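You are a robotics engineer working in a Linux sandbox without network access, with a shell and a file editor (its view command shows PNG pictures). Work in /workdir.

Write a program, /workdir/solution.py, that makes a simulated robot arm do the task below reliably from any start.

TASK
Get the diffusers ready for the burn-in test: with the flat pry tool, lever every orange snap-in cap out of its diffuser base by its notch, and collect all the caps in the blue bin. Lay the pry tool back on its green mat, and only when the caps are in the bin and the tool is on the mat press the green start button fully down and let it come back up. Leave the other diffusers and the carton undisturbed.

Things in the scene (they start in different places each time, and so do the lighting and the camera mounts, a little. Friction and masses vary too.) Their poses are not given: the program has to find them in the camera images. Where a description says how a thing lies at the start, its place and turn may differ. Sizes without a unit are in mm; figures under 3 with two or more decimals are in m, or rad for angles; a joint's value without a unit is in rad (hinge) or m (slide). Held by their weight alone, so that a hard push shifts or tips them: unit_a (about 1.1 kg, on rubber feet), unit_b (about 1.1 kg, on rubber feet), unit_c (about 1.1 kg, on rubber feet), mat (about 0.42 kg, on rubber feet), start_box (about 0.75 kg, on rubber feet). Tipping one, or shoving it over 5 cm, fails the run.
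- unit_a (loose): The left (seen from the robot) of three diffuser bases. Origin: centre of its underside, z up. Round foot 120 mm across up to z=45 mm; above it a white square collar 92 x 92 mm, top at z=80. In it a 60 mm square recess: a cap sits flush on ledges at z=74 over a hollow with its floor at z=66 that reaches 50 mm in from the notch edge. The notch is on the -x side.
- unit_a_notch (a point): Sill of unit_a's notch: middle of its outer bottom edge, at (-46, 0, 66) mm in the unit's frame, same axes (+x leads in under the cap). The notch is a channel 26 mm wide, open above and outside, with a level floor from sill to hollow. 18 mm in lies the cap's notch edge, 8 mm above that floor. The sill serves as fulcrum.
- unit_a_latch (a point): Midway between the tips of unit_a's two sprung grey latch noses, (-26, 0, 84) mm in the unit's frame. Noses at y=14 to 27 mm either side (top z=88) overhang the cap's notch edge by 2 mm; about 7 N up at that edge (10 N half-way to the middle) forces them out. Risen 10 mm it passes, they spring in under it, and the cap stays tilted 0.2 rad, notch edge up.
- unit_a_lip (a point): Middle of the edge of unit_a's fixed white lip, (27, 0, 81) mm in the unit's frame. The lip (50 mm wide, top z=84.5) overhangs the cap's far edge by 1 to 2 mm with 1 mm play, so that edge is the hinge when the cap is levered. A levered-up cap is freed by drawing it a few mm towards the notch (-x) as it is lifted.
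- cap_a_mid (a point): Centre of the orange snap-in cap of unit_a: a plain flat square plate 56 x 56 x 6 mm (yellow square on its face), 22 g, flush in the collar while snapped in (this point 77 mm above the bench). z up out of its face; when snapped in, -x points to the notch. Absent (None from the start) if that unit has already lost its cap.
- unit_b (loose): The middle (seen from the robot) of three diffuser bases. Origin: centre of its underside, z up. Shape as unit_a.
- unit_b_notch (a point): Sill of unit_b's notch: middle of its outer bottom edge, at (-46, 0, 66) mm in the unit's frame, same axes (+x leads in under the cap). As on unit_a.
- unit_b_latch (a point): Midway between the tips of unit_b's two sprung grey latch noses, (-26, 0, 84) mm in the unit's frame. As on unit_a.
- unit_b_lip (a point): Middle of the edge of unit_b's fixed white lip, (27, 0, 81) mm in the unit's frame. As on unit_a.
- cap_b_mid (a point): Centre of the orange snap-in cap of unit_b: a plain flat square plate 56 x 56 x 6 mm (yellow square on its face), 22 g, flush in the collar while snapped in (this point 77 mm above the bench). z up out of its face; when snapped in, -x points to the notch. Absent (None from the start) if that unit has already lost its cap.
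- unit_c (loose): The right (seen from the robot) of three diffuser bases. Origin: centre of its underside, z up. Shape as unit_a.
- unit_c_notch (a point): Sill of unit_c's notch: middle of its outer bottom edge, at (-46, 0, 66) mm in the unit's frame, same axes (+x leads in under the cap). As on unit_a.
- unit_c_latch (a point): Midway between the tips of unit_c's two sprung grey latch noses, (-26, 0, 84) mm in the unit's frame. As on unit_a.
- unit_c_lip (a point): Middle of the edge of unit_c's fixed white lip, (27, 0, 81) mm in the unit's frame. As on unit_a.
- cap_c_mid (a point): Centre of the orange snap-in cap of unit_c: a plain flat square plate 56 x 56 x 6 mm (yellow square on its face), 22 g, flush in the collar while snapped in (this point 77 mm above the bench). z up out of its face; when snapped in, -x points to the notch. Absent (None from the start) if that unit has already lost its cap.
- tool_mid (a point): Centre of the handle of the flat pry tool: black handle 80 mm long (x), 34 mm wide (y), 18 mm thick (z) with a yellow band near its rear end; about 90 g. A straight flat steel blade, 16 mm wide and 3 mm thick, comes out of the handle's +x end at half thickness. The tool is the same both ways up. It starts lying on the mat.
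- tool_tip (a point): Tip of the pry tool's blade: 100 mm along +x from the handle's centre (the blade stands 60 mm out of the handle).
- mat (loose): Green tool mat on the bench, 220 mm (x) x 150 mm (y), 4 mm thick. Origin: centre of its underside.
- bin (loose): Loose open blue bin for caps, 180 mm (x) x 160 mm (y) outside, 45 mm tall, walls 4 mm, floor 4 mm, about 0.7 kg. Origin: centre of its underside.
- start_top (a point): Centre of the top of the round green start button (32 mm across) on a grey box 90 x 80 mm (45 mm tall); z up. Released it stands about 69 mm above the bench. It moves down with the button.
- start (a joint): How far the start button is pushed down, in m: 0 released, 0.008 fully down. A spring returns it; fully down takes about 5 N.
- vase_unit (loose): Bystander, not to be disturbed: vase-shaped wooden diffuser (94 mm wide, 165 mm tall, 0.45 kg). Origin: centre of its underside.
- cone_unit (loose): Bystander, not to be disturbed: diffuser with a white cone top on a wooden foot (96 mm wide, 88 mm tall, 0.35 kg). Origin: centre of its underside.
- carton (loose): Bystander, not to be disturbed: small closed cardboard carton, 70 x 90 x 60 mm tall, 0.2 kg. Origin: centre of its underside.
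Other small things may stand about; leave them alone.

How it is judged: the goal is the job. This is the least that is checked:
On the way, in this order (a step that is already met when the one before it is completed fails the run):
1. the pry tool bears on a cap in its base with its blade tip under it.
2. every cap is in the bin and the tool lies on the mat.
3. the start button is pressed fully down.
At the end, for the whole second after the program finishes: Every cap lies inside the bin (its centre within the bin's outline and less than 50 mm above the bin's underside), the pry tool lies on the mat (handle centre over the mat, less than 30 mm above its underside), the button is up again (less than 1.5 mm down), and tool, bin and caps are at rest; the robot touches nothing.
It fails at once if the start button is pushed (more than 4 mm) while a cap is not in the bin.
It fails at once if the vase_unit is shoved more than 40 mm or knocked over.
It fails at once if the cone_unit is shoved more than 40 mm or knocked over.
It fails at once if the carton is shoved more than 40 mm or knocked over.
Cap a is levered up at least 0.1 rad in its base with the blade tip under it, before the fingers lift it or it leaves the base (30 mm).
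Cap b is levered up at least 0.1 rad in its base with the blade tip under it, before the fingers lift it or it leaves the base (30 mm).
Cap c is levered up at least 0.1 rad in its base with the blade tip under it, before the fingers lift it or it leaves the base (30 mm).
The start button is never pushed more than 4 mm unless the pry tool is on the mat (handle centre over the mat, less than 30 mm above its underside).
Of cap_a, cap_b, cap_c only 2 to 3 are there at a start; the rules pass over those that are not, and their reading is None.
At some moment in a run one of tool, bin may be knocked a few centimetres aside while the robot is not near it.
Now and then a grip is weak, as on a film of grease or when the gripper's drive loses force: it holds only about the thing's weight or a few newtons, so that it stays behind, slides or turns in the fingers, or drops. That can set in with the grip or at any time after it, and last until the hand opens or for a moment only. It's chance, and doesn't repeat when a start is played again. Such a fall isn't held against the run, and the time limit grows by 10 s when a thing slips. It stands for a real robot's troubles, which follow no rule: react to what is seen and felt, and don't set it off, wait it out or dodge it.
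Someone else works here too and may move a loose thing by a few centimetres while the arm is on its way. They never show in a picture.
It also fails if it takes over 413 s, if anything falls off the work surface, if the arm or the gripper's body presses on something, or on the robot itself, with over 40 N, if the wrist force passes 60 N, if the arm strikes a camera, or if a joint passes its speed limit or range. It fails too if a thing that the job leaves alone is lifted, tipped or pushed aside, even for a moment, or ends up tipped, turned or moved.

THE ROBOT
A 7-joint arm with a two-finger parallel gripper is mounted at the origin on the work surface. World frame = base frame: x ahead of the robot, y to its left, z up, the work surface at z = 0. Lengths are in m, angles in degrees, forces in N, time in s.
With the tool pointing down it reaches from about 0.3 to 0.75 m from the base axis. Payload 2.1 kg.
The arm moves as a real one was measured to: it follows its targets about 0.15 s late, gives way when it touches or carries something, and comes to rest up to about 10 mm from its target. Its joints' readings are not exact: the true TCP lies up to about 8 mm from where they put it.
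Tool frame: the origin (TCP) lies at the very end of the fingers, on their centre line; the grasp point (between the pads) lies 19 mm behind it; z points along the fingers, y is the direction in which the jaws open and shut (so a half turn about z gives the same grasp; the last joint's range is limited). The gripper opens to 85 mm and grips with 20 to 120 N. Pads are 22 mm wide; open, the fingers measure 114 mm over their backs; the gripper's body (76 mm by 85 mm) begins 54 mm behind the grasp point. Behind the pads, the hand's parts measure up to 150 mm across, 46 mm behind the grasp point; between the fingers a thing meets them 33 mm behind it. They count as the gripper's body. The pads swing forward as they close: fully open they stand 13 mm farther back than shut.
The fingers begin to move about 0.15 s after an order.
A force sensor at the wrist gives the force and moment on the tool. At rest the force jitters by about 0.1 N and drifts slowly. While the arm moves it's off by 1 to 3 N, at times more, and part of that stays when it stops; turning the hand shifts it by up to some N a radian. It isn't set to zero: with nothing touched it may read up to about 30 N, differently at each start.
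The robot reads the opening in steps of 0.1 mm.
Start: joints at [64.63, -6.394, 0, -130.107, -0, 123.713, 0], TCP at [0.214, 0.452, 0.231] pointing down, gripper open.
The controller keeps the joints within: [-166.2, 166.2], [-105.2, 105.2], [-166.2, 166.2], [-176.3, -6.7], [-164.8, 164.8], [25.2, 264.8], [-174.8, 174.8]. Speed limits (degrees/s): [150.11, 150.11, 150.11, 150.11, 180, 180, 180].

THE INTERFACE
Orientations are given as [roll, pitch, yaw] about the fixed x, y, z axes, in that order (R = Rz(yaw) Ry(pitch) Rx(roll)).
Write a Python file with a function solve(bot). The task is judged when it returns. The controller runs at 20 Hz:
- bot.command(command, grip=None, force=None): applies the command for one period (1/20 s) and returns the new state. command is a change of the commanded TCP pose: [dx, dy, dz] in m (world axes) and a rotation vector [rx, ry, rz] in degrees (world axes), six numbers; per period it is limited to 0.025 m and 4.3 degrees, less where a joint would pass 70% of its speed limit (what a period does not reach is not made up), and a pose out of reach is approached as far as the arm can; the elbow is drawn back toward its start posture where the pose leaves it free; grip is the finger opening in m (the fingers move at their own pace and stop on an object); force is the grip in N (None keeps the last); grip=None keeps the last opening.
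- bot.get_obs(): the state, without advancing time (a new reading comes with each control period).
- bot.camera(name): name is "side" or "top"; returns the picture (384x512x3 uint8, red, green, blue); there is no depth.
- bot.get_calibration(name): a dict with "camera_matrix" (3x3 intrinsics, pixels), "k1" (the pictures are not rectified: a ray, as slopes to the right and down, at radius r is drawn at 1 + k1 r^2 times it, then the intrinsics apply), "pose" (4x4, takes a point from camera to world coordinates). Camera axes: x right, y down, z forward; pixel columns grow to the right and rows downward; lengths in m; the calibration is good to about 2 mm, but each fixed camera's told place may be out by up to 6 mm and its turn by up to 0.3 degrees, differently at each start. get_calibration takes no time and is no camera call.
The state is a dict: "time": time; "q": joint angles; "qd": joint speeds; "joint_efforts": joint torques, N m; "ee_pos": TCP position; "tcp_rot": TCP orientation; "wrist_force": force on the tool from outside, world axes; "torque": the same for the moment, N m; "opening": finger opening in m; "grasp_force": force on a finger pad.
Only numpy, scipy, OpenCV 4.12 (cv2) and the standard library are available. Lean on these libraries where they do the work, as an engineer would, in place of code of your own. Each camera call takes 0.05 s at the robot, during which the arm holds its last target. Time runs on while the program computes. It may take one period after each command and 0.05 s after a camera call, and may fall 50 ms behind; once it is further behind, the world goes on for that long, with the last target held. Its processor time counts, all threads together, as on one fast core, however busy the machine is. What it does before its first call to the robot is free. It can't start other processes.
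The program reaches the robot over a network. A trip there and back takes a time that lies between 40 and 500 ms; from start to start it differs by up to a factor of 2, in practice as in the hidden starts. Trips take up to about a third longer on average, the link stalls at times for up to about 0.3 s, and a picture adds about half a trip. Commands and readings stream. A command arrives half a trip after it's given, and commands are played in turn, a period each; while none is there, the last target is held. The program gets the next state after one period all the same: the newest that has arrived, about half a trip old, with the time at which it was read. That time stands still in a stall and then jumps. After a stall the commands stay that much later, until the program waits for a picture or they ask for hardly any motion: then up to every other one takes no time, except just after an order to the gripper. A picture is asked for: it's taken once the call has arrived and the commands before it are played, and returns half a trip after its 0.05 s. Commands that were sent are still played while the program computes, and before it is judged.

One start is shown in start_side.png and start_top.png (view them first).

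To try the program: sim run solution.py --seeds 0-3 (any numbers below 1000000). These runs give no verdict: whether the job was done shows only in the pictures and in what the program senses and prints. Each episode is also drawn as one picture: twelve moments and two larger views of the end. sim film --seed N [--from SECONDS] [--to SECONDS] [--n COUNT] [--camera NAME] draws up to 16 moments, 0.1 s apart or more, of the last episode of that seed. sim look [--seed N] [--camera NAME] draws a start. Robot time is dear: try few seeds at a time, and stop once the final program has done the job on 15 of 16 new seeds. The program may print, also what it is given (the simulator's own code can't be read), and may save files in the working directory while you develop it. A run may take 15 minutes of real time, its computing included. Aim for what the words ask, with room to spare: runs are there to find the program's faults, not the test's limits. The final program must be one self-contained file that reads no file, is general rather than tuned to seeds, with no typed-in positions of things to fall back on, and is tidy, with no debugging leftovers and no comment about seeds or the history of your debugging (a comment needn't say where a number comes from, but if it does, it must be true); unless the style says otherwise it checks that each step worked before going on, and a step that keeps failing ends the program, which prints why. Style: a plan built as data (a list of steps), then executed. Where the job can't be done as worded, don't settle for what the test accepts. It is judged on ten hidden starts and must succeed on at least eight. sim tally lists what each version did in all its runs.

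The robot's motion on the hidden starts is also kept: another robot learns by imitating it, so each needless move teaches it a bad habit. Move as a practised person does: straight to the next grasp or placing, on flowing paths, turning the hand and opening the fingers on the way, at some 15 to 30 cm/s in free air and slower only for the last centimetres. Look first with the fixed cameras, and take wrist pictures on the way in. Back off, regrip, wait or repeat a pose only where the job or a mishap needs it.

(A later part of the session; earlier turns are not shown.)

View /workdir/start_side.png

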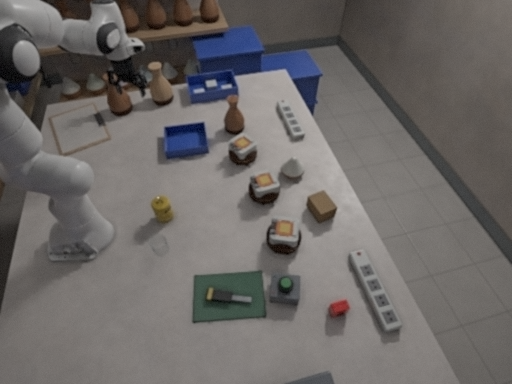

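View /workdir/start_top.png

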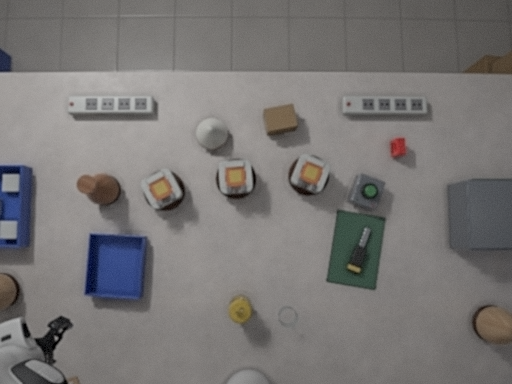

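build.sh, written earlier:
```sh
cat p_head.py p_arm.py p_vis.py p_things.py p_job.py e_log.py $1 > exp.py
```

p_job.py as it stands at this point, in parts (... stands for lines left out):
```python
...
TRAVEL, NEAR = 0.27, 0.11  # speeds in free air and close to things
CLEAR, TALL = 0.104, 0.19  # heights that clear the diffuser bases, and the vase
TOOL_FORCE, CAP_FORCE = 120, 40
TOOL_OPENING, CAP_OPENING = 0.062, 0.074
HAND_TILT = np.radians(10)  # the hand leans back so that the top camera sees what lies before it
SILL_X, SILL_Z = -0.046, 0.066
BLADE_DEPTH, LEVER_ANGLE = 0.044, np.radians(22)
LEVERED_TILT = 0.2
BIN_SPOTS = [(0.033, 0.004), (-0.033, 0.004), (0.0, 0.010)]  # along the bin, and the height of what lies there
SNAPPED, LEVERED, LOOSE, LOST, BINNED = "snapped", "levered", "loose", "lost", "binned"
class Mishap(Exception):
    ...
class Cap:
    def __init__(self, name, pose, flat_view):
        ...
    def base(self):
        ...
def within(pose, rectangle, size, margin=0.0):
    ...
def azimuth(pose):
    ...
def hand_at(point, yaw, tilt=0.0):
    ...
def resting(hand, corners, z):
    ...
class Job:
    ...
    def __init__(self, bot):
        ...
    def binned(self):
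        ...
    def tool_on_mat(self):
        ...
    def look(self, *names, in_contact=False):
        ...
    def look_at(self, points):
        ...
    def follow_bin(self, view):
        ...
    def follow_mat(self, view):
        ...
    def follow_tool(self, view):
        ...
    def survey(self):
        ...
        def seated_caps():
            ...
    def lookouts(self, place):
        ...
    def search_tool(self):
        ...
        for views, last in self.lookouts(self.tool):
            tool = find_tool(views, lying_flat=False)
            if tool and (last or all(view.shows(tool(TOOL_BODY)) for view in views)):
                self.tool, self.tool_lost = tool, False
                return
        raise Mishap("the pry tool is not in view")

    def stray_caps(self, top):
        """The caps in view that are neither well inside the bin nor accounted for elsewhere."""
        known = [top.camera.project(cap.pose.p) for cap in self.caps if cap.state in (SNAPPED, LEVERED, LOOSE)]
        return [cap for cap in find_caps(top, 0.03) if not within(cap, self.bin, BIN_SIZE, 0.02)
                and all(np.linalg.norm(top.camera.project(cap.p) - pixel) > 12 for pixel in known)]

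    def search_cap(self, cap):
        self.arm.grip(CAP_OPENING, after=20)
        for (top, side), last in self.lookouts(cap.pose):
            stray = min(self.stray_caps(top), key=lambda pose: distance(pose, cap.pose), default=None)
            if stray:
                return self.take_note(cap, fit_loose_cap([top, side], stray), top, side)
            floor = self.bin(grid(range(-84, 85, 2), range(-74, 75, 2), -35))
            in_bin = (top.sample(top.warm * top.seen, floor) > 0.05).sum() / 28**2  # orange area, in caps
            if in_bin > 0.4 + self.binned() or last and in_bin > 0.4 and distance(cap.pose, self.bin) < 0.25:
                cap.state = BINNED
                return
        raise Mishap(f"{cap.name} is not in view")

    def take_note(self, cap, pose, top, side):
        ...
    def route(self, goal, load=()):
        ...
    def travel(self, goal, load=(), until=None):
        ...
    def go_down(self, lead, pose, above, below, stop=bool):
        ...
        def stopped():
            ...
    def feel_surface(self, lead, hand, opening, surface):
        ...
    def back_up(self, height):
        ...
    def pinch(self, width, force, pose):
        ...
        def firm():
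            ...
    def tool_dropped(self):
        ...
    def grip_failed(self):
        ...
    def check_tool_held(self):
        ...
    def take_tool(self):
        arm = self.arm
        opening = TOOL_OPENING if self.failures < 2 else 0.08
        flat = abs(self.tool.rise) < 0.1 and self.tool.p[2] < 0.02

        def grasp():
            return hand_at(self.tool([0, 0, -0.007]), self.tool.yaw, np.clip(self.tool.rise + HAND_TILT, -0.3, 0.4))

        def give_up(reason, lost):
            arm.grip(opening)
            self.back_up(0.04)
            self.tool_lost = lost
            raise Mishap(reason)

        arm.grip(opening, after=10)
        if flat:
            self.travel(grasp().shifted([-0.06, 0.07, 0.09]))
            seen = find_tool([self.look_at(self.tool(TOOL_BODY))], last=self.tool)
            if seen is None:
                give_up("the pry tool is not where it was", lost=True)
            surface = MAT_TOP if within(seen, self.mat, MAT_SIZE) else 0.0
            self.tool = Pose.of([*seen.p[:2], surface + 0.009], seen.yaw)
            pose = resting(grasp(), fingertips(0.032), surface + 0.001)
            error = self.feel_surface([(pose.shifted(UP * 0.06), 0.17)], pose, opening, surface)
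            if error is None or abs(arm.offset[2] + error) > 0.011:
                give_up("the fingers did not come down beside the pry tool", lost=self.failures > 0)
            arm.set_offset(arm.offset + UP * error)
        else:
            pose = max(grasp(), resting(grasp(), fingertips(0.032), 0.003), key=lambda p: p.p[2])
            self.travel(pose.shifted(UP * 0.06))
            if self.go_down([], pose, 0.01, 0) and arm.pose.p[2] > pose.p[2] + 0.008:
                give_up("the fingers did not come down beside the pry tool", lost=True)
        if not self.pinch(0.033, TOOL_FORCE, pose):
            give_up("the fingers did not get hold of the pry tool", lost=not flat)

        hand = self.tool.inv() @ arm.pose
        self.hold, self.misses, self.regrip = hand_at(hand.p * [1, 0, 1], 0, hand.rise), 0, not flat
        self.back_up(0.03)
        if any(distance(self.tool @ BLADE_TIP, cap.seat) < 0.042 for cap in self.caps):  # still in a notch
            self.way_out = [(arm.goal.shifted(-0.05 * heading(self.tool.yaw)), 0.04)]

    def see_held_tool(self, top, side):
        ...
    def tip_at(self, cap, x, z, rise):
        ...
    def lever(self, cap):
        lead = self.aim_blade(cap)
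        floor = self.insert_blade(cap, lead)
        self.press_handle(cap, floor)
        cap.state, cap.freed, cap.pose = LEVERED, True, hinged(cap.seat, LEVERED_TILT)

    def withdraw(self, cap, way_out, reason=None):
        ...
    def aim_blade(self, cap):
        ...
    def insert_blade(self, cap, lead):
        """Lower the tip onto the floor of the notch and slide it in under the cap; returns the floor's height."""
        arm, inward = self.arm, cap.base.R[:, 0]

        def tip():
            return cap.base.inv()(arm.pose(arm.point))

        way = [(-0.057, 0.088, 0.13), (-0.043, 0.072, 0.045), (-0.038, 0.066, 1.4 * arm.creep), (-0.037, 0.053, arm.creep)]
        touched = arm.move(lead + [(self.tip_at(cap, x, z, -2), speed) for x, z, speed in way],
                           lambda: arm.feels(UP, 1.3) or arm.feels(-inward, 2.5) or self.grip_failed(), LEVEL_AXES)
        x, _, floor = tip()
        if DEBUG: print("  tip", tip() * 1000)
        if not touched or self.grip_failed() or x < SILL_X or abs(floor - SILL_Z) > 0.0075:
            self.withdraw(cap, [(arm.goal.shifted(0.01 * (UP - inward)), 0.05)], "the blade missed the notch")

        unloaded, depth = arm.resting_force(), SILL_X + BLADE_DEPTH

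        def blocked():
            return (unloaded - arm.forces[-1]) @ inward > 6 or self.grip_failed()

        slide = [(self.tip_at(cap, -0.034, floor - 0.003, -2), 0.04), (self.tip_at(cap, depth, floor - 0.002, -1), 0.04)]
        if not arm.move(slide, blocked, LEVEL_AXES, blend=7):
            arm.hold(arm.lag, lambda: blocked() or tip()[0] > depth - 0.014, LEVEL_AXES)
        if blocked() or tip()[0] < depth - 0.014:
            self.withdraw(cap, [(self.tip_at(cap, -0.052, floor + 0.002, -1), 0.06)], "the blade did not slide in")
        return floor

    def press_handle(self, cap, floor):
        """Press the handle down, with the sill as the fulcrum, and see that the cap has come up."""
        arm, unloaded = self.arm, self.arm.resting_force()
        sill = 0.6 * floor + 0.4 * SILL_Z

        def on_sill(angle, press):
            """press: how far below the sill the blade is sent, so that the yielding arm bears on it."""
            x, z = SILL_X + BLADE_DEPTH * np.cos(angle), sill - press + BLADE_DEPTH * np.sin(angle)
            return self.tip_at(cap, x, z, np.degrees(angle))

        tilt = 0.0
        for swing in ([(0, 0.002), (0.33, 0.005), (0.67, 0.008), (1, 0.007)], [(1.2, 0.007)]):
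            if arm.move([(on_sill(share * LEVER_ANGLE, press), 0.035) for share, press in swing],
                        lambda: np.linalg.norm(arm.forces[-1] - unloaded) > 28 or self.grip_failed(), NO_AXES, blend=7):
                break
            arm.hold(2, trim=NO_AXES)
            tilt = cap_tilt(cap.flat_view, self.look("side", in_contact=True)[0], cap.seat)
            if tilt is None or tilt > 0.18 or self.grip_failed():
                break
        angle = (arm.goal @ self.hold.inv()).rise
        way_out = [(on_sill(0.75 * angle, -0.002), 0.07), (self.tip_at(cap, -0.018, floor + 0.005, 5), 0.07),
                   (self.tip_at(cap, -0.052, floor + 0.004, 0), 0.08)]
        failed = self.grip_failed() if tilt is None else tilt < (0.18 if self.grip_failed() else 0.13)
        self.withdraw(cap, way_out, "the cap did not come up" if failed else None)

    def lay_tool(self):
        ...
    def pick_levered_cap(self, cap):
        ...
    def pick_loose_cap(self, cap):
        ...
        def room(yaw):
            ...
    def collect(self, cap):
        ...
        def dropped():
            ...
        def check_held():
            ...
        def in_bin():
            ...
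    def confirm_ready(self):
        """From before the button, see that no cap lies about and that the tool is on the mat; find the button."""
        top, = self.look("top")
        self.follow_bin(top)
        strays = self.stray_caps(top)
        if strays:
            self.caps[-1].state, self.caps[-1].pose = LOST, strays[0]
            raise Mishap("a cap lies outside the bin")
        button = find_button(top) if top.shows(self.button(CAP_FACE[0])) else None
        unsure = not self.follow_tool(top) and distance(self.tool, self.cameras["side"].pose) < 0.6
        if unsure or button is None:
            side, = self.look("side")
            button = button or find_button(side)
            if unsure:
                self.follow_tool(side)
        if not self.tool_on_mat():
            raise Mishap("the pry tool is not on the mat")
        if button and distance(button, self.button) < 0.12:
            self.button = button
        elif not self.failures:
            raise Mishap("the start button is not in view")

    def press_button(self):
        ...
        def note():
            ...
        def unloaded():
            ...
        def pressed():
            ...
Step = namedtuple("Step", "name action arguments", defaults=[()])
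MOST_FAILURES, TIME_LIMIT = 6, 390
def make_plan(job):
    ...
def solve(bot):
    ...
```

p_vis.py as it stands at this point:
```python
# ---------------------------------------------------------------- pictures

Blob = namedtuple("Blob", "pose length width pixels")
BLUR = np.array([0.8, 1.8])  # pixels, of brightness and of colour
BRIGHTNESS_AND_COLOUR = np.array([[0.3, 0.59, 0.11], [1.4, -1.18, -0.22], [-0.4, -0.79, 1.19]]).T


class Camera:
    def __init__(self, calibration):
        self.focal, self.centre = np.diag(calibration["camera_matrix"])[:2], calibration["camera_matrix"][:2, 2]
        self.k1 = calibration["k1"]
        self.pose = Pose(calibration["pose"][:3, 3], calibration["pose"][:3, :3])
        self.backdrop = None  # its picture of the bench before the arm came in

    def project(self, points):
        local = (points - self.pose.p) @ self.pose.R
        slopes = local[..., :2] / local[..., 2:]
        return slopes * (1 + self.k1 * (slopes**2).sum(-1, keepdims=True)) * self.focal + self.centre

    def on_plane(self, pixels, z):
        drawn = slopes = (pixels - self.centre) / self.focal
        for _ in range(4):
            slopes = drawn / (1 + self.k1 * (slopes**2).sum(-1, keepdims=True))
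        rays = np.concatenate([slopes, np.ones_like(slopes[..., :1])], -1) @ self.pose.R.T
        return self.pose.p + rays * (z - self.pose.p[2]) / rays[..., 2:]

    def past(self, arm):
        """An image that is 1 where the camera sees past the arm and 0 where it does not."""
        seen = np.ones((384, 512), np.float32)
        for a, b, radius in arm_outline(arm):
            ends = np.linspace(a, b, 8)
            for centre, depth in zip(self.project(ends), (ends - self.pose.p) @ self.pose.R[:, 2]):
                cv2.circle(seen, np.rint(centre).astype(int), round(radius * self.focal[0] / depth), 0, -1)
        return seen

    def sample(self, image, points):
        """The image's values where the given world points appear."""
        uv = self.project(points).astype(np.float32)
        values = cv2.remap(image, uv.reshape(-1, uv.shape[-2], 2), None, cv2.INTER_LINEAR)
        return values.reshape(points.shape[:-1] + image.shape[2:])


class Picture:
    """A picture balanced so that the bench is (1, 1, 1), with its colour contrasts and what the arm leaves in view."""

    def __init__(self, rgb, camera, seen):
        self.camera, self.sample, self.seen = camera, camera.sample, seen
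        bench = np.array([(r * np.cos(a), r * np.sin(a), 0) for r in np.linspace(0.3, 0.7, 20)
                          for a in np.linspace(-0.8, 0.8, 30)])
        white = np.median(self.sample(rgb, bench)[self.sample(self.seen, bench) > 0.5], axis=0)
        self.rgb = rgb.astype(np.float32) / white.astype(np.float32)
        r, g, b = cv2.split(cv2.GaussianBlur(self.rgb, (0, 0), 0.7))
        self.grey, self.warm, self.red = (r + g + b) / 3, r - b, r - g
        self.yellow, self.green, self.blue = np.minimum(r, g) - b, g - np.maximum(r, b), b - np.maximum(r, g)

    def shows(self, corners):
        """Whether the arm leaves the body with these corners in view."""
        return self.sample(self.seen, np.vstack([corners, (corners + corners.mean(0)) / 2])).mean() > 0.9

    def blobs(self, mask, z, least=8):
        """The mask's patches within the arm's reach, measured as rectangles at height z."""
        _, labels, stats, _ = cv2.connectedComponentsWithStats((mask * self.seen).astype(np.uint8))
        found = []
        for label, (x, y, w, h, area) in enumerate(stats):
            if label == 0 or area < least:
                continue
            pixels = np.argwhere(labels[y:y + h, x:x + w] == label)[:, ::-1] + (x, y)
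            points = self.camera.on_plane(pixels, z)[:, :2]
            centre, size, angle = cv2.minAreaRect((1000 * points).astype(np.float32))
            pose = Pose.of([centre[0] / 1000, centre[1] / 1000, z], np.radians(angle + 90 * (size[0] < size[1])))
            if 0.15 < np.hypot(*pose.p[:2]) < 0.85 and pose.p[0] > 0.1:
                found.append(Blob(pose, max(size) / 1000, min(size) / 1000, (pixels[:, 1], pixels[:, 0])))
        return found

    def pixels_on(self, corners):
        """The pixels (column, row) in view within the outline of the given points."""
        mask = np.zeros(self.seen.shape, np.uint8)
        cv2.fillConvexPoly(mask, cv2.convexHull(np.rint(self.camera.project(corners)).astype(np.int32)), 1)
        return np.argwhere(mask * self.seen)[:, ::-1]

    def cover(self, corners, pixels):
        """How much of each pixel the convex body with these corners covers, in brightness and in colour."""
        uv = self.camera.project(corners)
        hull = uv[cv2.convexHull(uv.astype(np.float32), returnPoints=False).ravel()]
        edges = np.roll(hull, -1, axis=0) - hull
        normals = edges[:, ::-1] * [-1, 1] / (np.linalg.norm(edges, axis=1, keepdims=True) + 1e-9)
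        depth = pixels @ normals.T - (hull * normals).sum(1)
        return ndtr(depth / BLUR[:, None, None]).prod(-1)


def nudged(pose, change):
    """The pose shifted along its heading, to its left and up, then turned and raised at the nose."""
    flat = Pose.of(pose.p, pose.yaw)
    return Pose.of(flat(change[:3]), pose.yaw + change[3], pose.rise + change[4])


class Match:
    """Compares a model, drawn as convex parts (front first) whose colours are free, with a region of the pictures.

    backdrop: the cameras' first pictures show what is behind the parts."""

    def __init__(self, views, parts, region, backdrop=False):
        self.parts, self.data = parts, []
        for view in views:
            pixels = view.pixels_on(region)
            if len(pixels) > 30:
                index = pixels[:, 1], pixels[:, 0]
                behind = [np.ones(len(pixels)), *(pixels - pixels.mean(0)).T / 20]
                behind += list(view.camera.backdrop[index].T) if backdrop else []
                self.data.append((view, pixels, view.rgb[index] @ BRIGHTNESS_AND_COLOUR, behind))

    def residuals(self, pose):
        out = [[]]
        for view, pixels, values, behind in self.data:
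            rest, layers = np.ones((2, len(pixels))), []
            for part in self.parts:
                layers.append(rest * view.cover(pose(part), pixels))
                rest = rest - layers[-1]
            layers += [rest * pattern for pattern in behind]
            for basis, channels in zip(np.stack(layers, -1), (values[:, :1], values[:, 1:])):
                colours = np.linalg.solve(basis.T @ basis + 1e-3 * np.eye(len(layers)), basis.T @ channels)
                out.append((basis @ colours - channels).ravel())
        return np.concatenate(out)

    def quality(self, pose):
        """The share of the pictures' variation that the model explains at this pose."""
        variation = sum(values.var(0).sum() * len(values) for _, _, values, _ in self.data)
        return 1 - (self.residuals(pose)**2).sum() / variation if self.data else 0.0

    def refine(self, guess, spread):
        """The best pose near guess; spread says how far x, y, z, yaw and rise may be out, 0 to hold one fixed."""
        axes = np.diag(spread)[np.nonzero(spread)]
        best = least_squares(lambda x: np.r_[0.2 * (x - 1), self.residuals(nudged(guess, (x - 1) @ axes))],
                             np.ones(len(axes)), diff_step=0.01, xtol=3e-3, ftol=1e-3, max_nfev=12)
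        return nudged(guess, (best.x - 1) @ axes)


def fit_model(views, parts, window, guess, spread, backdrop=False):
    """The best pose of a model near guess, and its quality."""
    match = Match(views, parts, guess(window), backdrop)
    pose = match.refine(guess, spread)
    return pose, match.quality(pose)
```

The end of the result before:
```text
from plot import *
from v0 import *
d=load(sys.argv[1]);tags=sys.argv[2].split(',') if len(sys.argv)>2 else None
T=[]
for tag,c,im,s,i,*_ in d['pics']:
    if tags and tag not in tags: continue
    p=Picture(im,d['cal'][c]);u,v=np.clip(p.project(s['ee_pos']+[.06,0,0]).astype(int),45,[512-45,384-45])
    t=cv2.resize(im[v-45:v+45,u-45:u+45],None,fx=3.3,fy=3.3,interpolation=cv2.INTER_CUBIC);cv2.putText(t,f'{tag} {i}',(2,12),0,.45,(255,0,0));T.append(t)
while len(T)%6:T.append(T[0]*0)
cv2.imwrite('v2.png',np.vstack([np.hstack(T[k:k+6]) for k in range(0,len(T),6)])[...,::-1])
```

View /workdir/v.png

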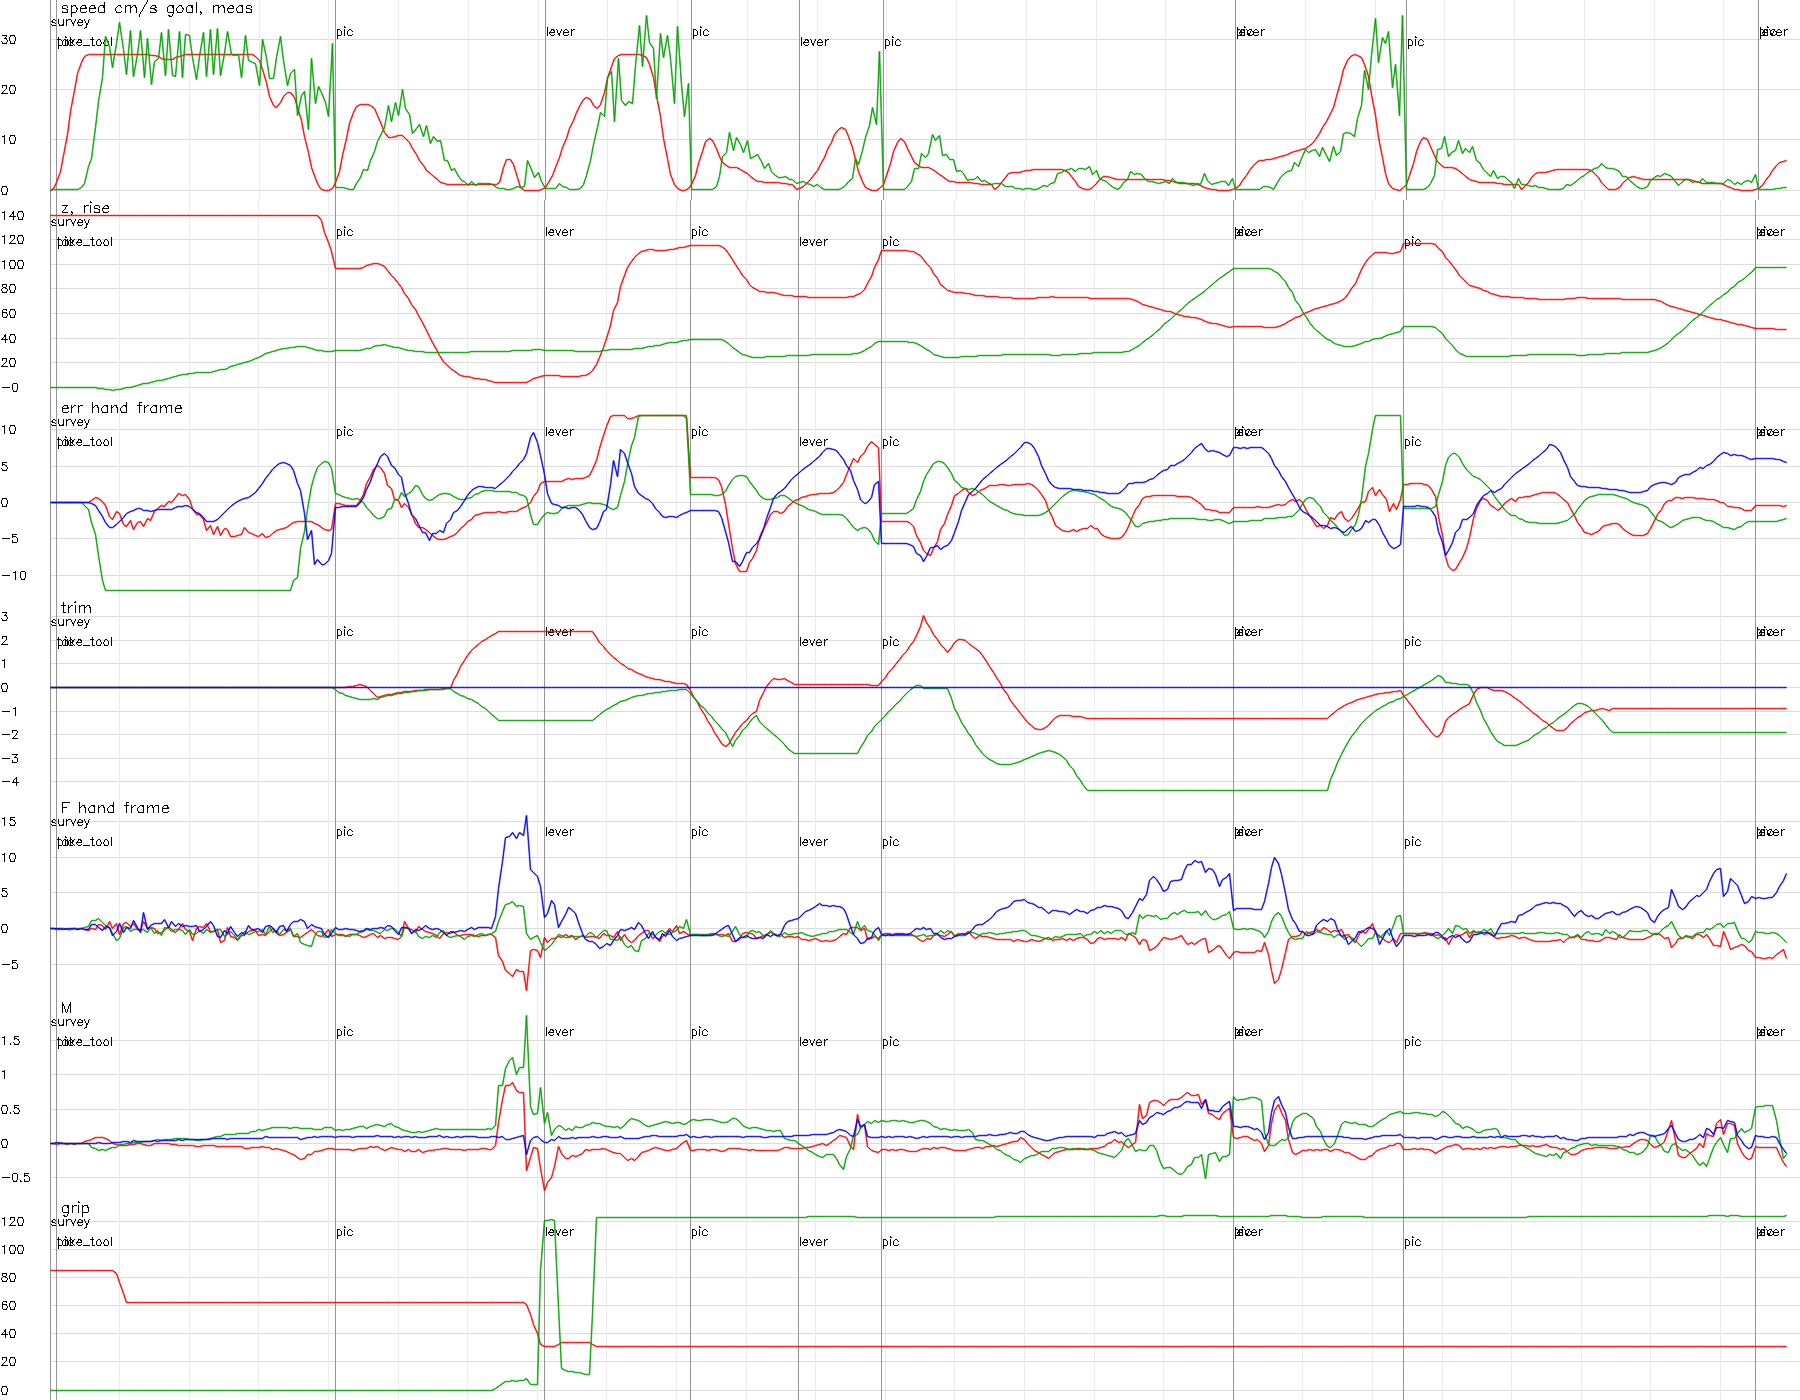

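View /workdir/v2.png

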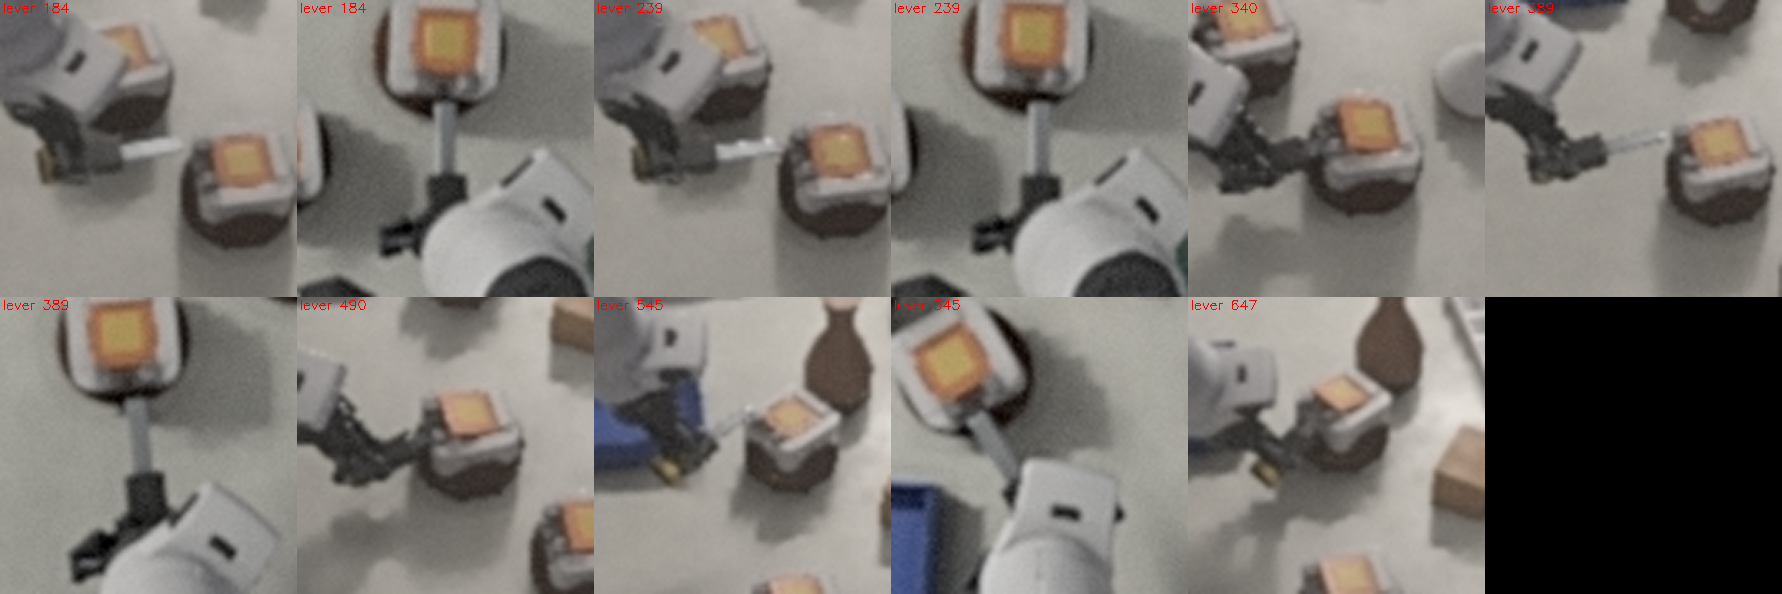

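```bash
cd /workdir && python3 - <<'E'
s=open('p_job.py').read()
s=s.replace('''        lead = self.aim_blade(cap)
        floor = self.insert_blade(cap, lead)
        self.press_handle(cap, floor)
''','''        self.insert_blade(cap, self.aim_blade(cap))
        self.press_handle(cap)
''')
s=s.replace("slide it in under the cap; returns the floor's height.","slide it in under the cap.")
s=s.replace("x < SILL_X or abs(floor - SILL_Z) > 0.0075:","x < SILL_X or not -0.0075 < floor - SILL_Z < 0.0105:")
s=s.replace('''        unloaded, depth = arm.resting_force(), SILL_X + BLADE_DEPTH
''','''        unloaded, depth = arm.resting_force(), SILL_X + BLADE_DEPTH
''')
s=s.replace('''"the blade did not slide in")
        return floor

    def press_handle(self, cap, floor):''','''"the blade did not slide in")
        self.hold = self.hold.shifted(UP * (floor - SILL_Z))  # the floor tells how low the tool sits in the fingers

    def press_handle(self, cap):''')
s=s.replace("        sill = 0.6 * floor + 0.4 * SILL_Z\n","")
s=s.replace("sill - press + BLADE_DEPTH","SILL_Z - press + BLADE_DEPTH")
s=s.replace("tilt is None or tilt > 0.18 or","tilt is None or tilt > LEVERED_TILT + 0.01 or")
s=s.replace("self.tip_at(cap, -0.018, floor + 0.005, 5)","self.tip_at(cap, -0.018, SILL_Z + 0.005, 5)").replace("self.tip_at(cap, -0.052, floor + 0.004, 0)","self.tip_at(cap, -0.052, SILL_Z + 0.004, 0)")
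open('p_job.py','w').write(s)
E
cat > e_drop.py <<'E'

# development only: forced drops.  DROPS: (method, nth call, periods after its start)
_calls=Counter();_due=[]
def _arm_drop(name):
    def before(s,*a,**k):
        _calls[name]+=1
        for m,n,p in DROPS:
            if m==name and n==_calls[name]: _due.append(len(LOG['log'])+p)
    return before
for _m in {d[0] for d in DROPS}:
    if _m.endswith('>'): _wrap(Job,_m[:-1],after=lambda s,r,*a,f=_arm_drop(_m),**k:f(s))
    else: _wrap(Job,_m,before=_arm_drop(_m))
def _dropper(s,goal,trim):
    n=len(LOG['log'])
    if n in _due: print('   FORCED DROP',n,fmt(s.goal)); s.grip(s.opening+0.012)
    if n-6 in _due: s.grip(0)
_wrap(Arm,'step',before=_dropper)
E
(echo "DROPS=[('lever',2,33),('pick_levered_cap>',1,32)]"; cat e_drop.py) > hook.py; sh build.sh hook.py; sim run exp.py --seeds 30 2>&1 | grep -v "side 0"
```

```text
seed 30: ran (166.42 s, 2.14 s of it while the program computed)
  peaks (forces smoothed over 0.04 s; joint_speed as a share of its limit): {'wrist_N': 22.69, 'joint_speed': 0.47}
  printed:
    -- 0.0 survey 0
    tool 1.1734827 0.8655350434054534
    tool 1.1775 0.8660553960119042
    lag 12 ['(571.0 210.1 80.0 | 19.5 0.0)', '(638.5 9.7 80.0 | -11.5 0.0)', '(631.3 -235.2 80.0 | -11.2 0.0)'] tool (422.4 399.9 14.0 | 4.1 0.0) btn (566.3 -432.6 69.0 | 0.0 0.0) mat (439.3 414.7 4.0 | 15.3 0.0) bin (389.9 -335.0 45.0 | -2.7 0.0) [[0.79, -0.1], [0.6, 0.46], [0.31, 0.71], [0.25, 0.02], [0.2, -0.73]]
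    -- 1.1 take_tool 2
    tool 1.1674007 0.8377946158275663
      hold (0.3 0.0 -7.6 | 0.0 10.3) off [0.     0.     4.6575]
    -- 7.7 lever 108
    held top 0.87 (-1.7 -3.6 0.3 | 0.0 0.0)
      hold (2.0 0.0 -7.9 | 0.0 10.3) off [-1.1414  3.3635  4.6575]
      tip [-37.4541  -0.2056  65.2684]
      tilt 0.23815024789402953
    -- 18.1 lever 276
       FORCED DROP 309 (423.5 144.5 100.0 | 16.5 12.7)
    21.9 s: could not lever cap 2: the pry tool slipped out of the fingers
    -- 21.9 search_tool 327
    tool 1.1120493 0.7801700046678004
      tool (447.5 121.0 4.0 | 3.0 -6.1)
    -- 25.0 take_tool 364
      hold (-0.1 0.0 3.2 | 0.0 10.3) off [-1.1414  3.3635  4.6575]
    -- 30.0 lay_tool 458
    -- 34.8 take_tool 553
    tool 1.2172135 0.8567242182523089
      hold (2.1 0.0 -7.9 | 0.0 10.1) off [-1.1414  3.3635  4.5362]
    -- 41.2 lever 668
    held top 0.95 (-0.2 -2.7 -0.0 | 0.0 -0.0)
      hold (2.3 0.0 -7.9 | 0.0 10.1) off [-0.6067  6.0591  4.5362]
      tip [-38.0548   2.1289  65.5304]
      tilt 0.2895309956777758
    -- 51.8 lever 842
    held top 0.91 (0.3 1.6 -0.0 | -0.0 -0.0)
      hold (2.0 0.0 -8.4 | 0.0 10.1) off [-0.9405  4.4461  4.5362]
      tip [-36.2823   1.5337  65.8951]
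      tilt 0.2919536575865212
    -- 62.8 lay_tool 1021
    -- 68.5 collect 1136
    tool 1.2115178 0.8678008118328582
       FORCED DROP 1250 (499.0 7.2 106.6 | 12.6 4.1)
    76.0 s: could not put cap 1 in the bin: cap 1 slipped out of the fingers
    -- 76.0 search_cap 1271
      cap loose (500.9 -46.8 5.5 | -93.0 -0.2)
    -- 79.9 collect 1325
    -- 90.2 collect 1514
    tool 1.1731632 0.8706552694874159
    -- 100.8 collect 1699
    tool 1.2259467 0.8702294209716831
    -- 110.0 press_button 1857
    112.6 s: could not press the start button: a cap lies outside the bin
    -- 112.6 search_cap 1896
      cap binned (109.0 684.1 30.0 | 1.3 0.0)
    -- 118.1 press_button 1981
    123.0 s: could not press the start button: a cap lies outside the bin
    -- 123.0 search_cap 2066
      cap binned (110.4 682.7 30.0 | 1.3 0.0)
    -- 128.5 press_button 2151
    133.3 s: could not press the start button: a cap lies outside the bin
    -- 133.3 search_cap 2236
      cap binned (109.2 682.6 30.0 | 1.5 0.0)
    -- 138.8 press_button 2321
    143.9 s: could not press the start button: a cap lies outside the bin
    -- 143.9 search_cap 2406
      cap binned (109.1 684.1 30.0 | 1.3 0.0)
    -- 149.4 press_button 2491
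    154.3 s: could not press the start button: a cap lies outside the bin
    -- 154.3 search_cap 2576
      cap binned (109.0 682.7 30.0 | 1.3 0.0)
    -- 159.8 press_button 2661
    164.7 s: could not press the start button: a cap lies outside the bin
    Giving up: failed 6 times to press the start button.
    logs/r_1118.pkl
seed 30 drawn, picture: /workdir/pics/film_14_30.png
1 run
```

View /workdir/pics/film_14_30.png

```bash
cd /workdir && cat rep.py lib.py
```

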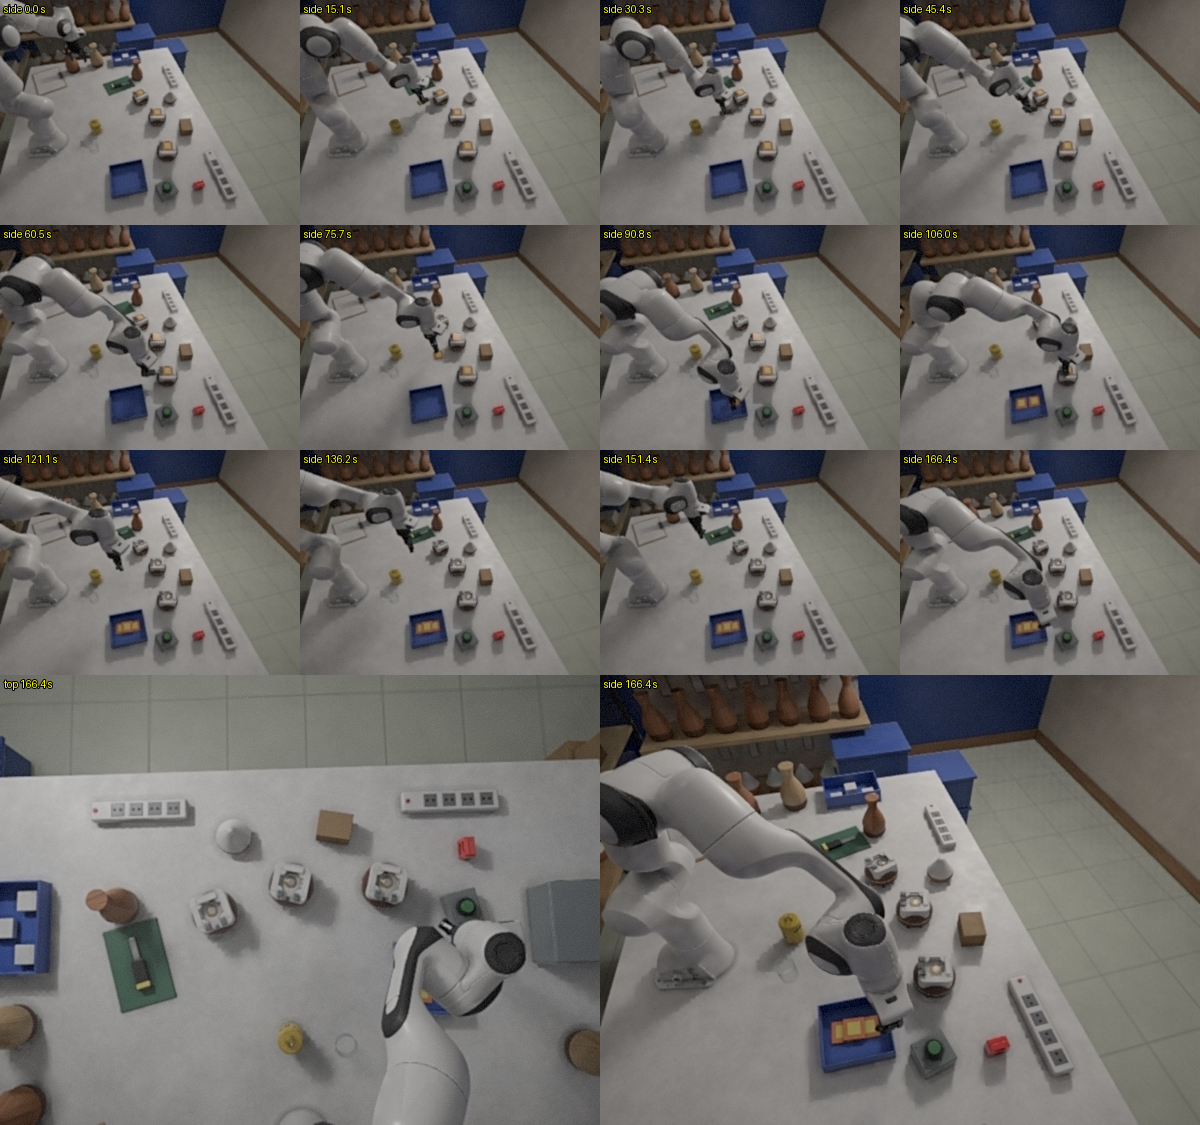

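```text
exec(open('lib.py').read())
class FakeArm:
    def __init__(s,st,off): s.state=st;s.offset=off;s.opening=st['opening']
    pose=Arm.pose
def views(d):
    C={c:Camera(d['cal'][c]) for c in d['cal']}
    for c in C: C[c].pose=Pose(*d['aligned'][c])
    out=[]
    for tag,c,im,s,i,off in d['pics']:
        a=FakeArm(s,off);v=Picture(im,C[c],C[c].past(a));v.im=im;v.arm=a;v.tag=f'{tag} {i}';v.name=c;out.append(v)
        if C[c].backdrop is None: C[c].backdrop=v.rgb
    return out
def draw(v,pose,parts,at=(.03,0,0),h=36,k=6):
    u,w=np.clip(v.camera.project(pose(at)).astype(int),h,[512-h,384-h]);im=v.im.copy();im[v.seen<.5,2]+=50
    t=cv2.resize(im[w-h:w+h,u-h:u+h],None,fx=k,fy=k,interpolation=cv2.INTER_CUBIC)
    for part in parts: cv2.polylines(t,[cv2.convexHull(((v.camera.project(pose(part))-[u-h,w-h]+.5)*k).astype(np.int32))],True,(255,0,0))
    cv2.putText(t,v.tag,(2,12),0,.45,(255,255,0));return t
def sheet(T,n=4,f='v2.png'):
    while len(T)%n:T.append(T[0]*0)
    cv2.imwrite(f,np.vstack([np.hstack(T[k:k+n]) for k in range(0,len(T),n)])[...,::-1])
DEBUG=False
exec(''.join(open(f'/workdir/p_{n}.py').read() for n in('head','arm','vis','things','job')))
from plot import load
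import time,glob,sys
np.set_printoptions(precision=3,suppress=True,linewidth=200)
def fmt(p): return 'None' if p is None else '(%.1f %.1f %.1f | %.1f %.1f)'%(*p.p*1000,np.degrees(p.yaw),np.degrees(p.rise))
```

```bash
cd /workdir && cat > t22.py <<'E'
exec(open('rep.py').read())
DEBUG=True
V=views(load(sys.argv[1]));T=[]
for a,b in zip(V,V[1:]):
    if a.tag!=b.tag: continue
    if a.tag.startswith('search_tool'):
        for flat in (False,True):
            t0=time.time();p=find_tool([a,b],lying_flat=flat);print(a.tag,fmt(p),time.time()-t0)
            if p: T+=[draw(v,p,PLAIN_TOOL) for v in (a,b)]
    if a.tag.startswith('search_cap'):
        for c in find_caps(a,.03):
            if np.hypot(*(c.p[:2]-np.array(eval(sys.argv[2]))))<.12:
                p=fit_loose_cap([a,b],c);print(a.tag,fmt(c),fmt(p));T+=[draw(v,p,CAP_FACE,at=(0,0,0)) for v in (a,b)]
sheet(T)
E
python3 t22.py logs/r_1118.pkl "(.5,-.04)"
```

View /workdir/v2.png

```text
tool 1.1120493 0.7801700046678004
search_tool 364 (447.5 121.0 4.0 | 3.0 -6.1) 0.46535301208496094
tool 1.0826027 0.7105656175981889
search_tool 364 (448.6 118.4 14.0 | 1.9 0.0) 0.1653294563293457
search_cap 1325 (500.9 -45.2 30.0 | 178.5 0.0) (500.9 -46.8 5.5 | -93.0 -0.2)
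```

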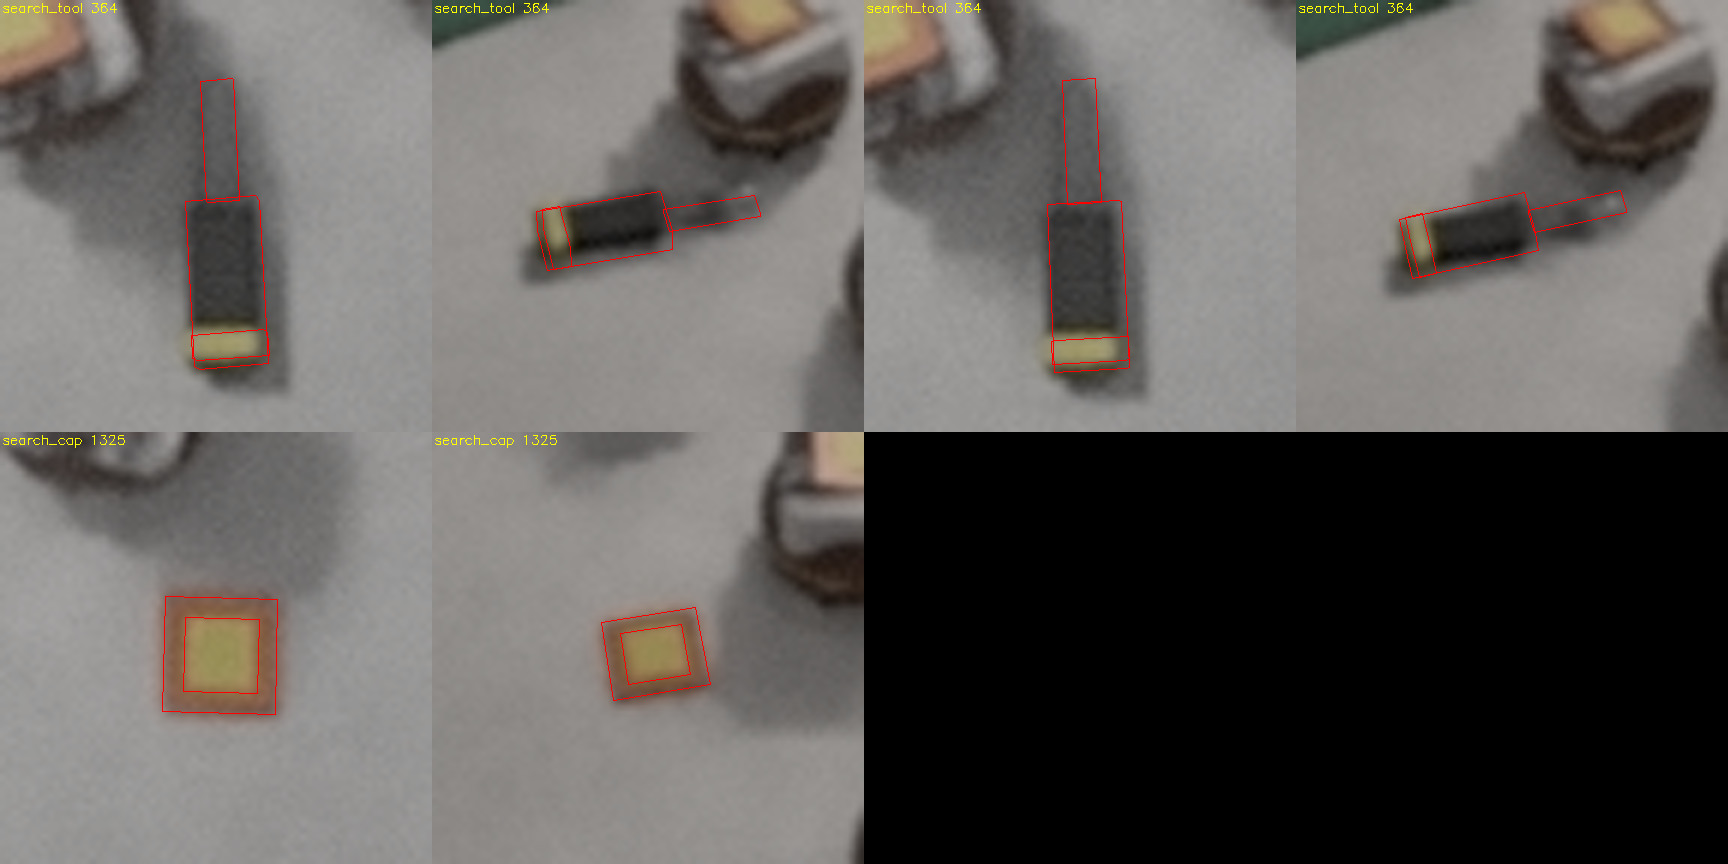

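```bash
cd /workdir && python3 - <<'E'
s=open('p_job.py').read()
s=s.replace("flat = abs(self.tool.rise) < 0.1 and self.tool.p[2] < 0.02","flat = self.tool.rise < 0.15 and self.tool.p[2] < 0.02")
s=s.replace('''    def stray_caps(self, top):
        """The caps in view that are neither well inside the bin nor accounted for elsewhere."""
        known = [top.camera.project(cap.pose.p) for cap in self.caps if cap.state in (SNAPPED, LEVERED, LOOSE)]
        return [cap for cap in find_caps(top, 0.03) if not within(cap, self.bin, BIN_SIZE, 0.02)
                and all(np.linalg.norm(top.camera.project(cap.p) - pixel) > 12 for pixel in known)]
''','''    def stray_cap(self, top, place, radius):
        """The cap in view nearest to a place that is neither well inside the bin nor accounted for, or None."""
        known = [cap.pose.p for cap in self.caps if cap.state in (SNAPPED, LEVERED, LOOSE)]
        known = top.camera.project(np.array(known + [[*thing, 0.04] for thing in self.tall_things]).reshape(-1, 3))
        strays = [cap for cap in find_caps(top, 0.03)
                  if distance(cap, place) < radius and not within(cap, self.bin, BIN_SIZE, 0.02)
                  and (np.linalg.norm(known - top.camera.project(cap.p), axis=1) > 12).all()]
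        return min(strays, key=lambda cap: distance(cap, place), default=None)
''')
s=s.replace("stray = min(self.stray_caps(top), key=lambda pose: distance(pose, cap.pose), default=None)","stray = self.stray_cap(top, cap.pose, 0.6 if last else 0.3)")
s=s.replace('''        strays = self.stray_caps(top)
        if strays:
            self.caps[-1].state, self.caps[-1].pose = LOST, strays[0]
''','''        stray = self.stray_cap(top, self.bin, 0.2)
        if stray and self.failures < 3:
            self.caps[-1].state, self.caps[-1].pose = LOST, stray
''')
s=s.replace("see that no cap lies about and","see that no cap lies beside the bin and")
open('p_job.py','w').write(s)
s=open('p_vis.py').read()
s=s.replace("if 0.15 < np.hypot(*pose.p[:2]) < 0.85 and pose.p[0] > 0.1:","if np.hypot(*pose.p[:2]) < 0.85 and pose.p[0] > 0.15 and abs(pose.p[1]) < 0.64:")
s=s.replace("within the arm's reach, measured","in the working area before the arm, measured")
open('p_vis.py','w').write(s)
E
sed -i 's/if stray and self.failures < 3:/if stray:/' p_job.py
(echo "DROPS=[('aim_blade>',1,8),('pick_levered_cap>',1,16),('pick_levered_cap>',3,40)]"; cat e_drop.py) > hook.py; sh build.sh hook.py; sim run exp.py --seeds 31 2>&1 | grep -v "side 0"
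```

```text
seed 31: ran (65.79 s, 1.23 s of it while the program computed)
  peaks (forces smoothed over 0.04 s; joint_speed as a share of its limit): {'wrist_N': 10.12, 'joint_speed': 0.52}; upsets: ['bin knocked at 35.6 s']
  printed:
    -- 0.0 survey 0
    tool 1.2589201 0.8495105635868659
    tool 1.243525 0.8644379631366595
    lag 11 ['(642.9 222.7 80.0 | 18.7 0.0)', '(619.8 -263.4 80.0 | -8.7 0.0)'] tool (429.4 396.7 14.0 | -5.0 0.0) btn (537.4 -405.4 69.0 | 0.0 0.0) mat (453.0 393.2 4.0 | -12.5 0.0) bin (384.5 -381.7 45.0 | 7.6 0.0) [[0.77, -0.13], [0.62, 0.41], [0.25, 0.02]]
    -- 1.0 take_tool 2
    tool 1.2451125 0.8622451544391844
      hold (-0.2 0.0 -7.7 | 0.0 10.2) off [0.     0.     4.7947]
    -- 7.1 lever 107
    held top 0.73 (-24.3 -5.1 4.1 | -0.0 -0.0)
      hold (24.1 0.0 -11.9 | 0.0 10.2) off [-1.5867  4.8466  4.7947]
    10.6 s: could not lever cap 1: the pry tool is not held well
    -- 10.6 lay_tool 152
    -- 14.1 take_tool 217
    tool 1.2290192 0.8496239620714252
      hold (0.7 0.0 -8.3 | 0.0 9.9) off [-1.5867  4.8466  5.0133]
    -- 20.6 lever 333
    held top 0.73 (-23.3 0.3 4.0 | -0.0 -0.0)
      hold (24.1 0.0 -12.3 | 0.0 9.9) off [-1.4896  4.5508  5.0133]
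    23.7 s: could not lever cap 1: the pry tool is not held well
    -- 23.7 lay_tool 374
    -- 27.1 take_tool 438
    tool 1.2637202 0.8474009250396142
      hold (1.0 0.0 -8.0 | 0.0 9.9) off [-1.4896  4.5508  5.0372]
    -- 33.5 lever 556
    held top 0.75 (-22.7 -0.0 3.9 | -0.0 0.0)
      hold (23.7 0.0 -11.9 | 0.0 9.9) off [-1.5032  4.5922  5.0372]
    36.7 s: could not lever cap 1: the pry tool is not held well
    -- 36.7 lay_tool 597
    -- 40.1 take_tool 661
    tool 1.2547437 0.8516492327695799
      hold (0.9 0.0 -8.3 | 0.0 9.9) off [-1.4896  4.5508  5.0059]
    -- 46.5 lever 777
    held top 0.71 (-21.4 0.1 3.7 | -0.0 0.0)
      hold (22.3 0.0 -11.9 | 0.0 9.9) off [-1.4795  4.5202  5.0059]
    49.6 s: could not lever cap 1: the pry tool is not held well
    -- 49.6 lay_tool 818
    -- 53.1 take_tool 882
    tool 1.2291695 0.8534024896984164
      hold (0.9 0.0 -7.8 | 0.0 9.9) off [-1.4896  4.5508  4.9983]
    -- 59.6 lever 1000
    held top 0.96 (-0.6 0.3 0.1 | -0.0 -0.0)
      hold (1.5 0.0 -7.9 | 0.0 9.9) off [-1.3715  4.1913  4.9983]
       FORCED DROP 1049 (494.9 173.3 91.2 | 18.5 10.7)
      tip [-70.9925  -2.1928  99.8552]
    63.7 s: could not lever cap 1: the grip on the pry tool went weak
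    -- 63.7 lever 1059
    64.2 s: could not lever cap 1: the pry tool slipped out of the fingers
    Giving up: failed 6 times to lever cap 1.
    logs/r_87728.pkl
seed 31 drawn, picture: /workdir/pics/film_15_31.png
1 run
```

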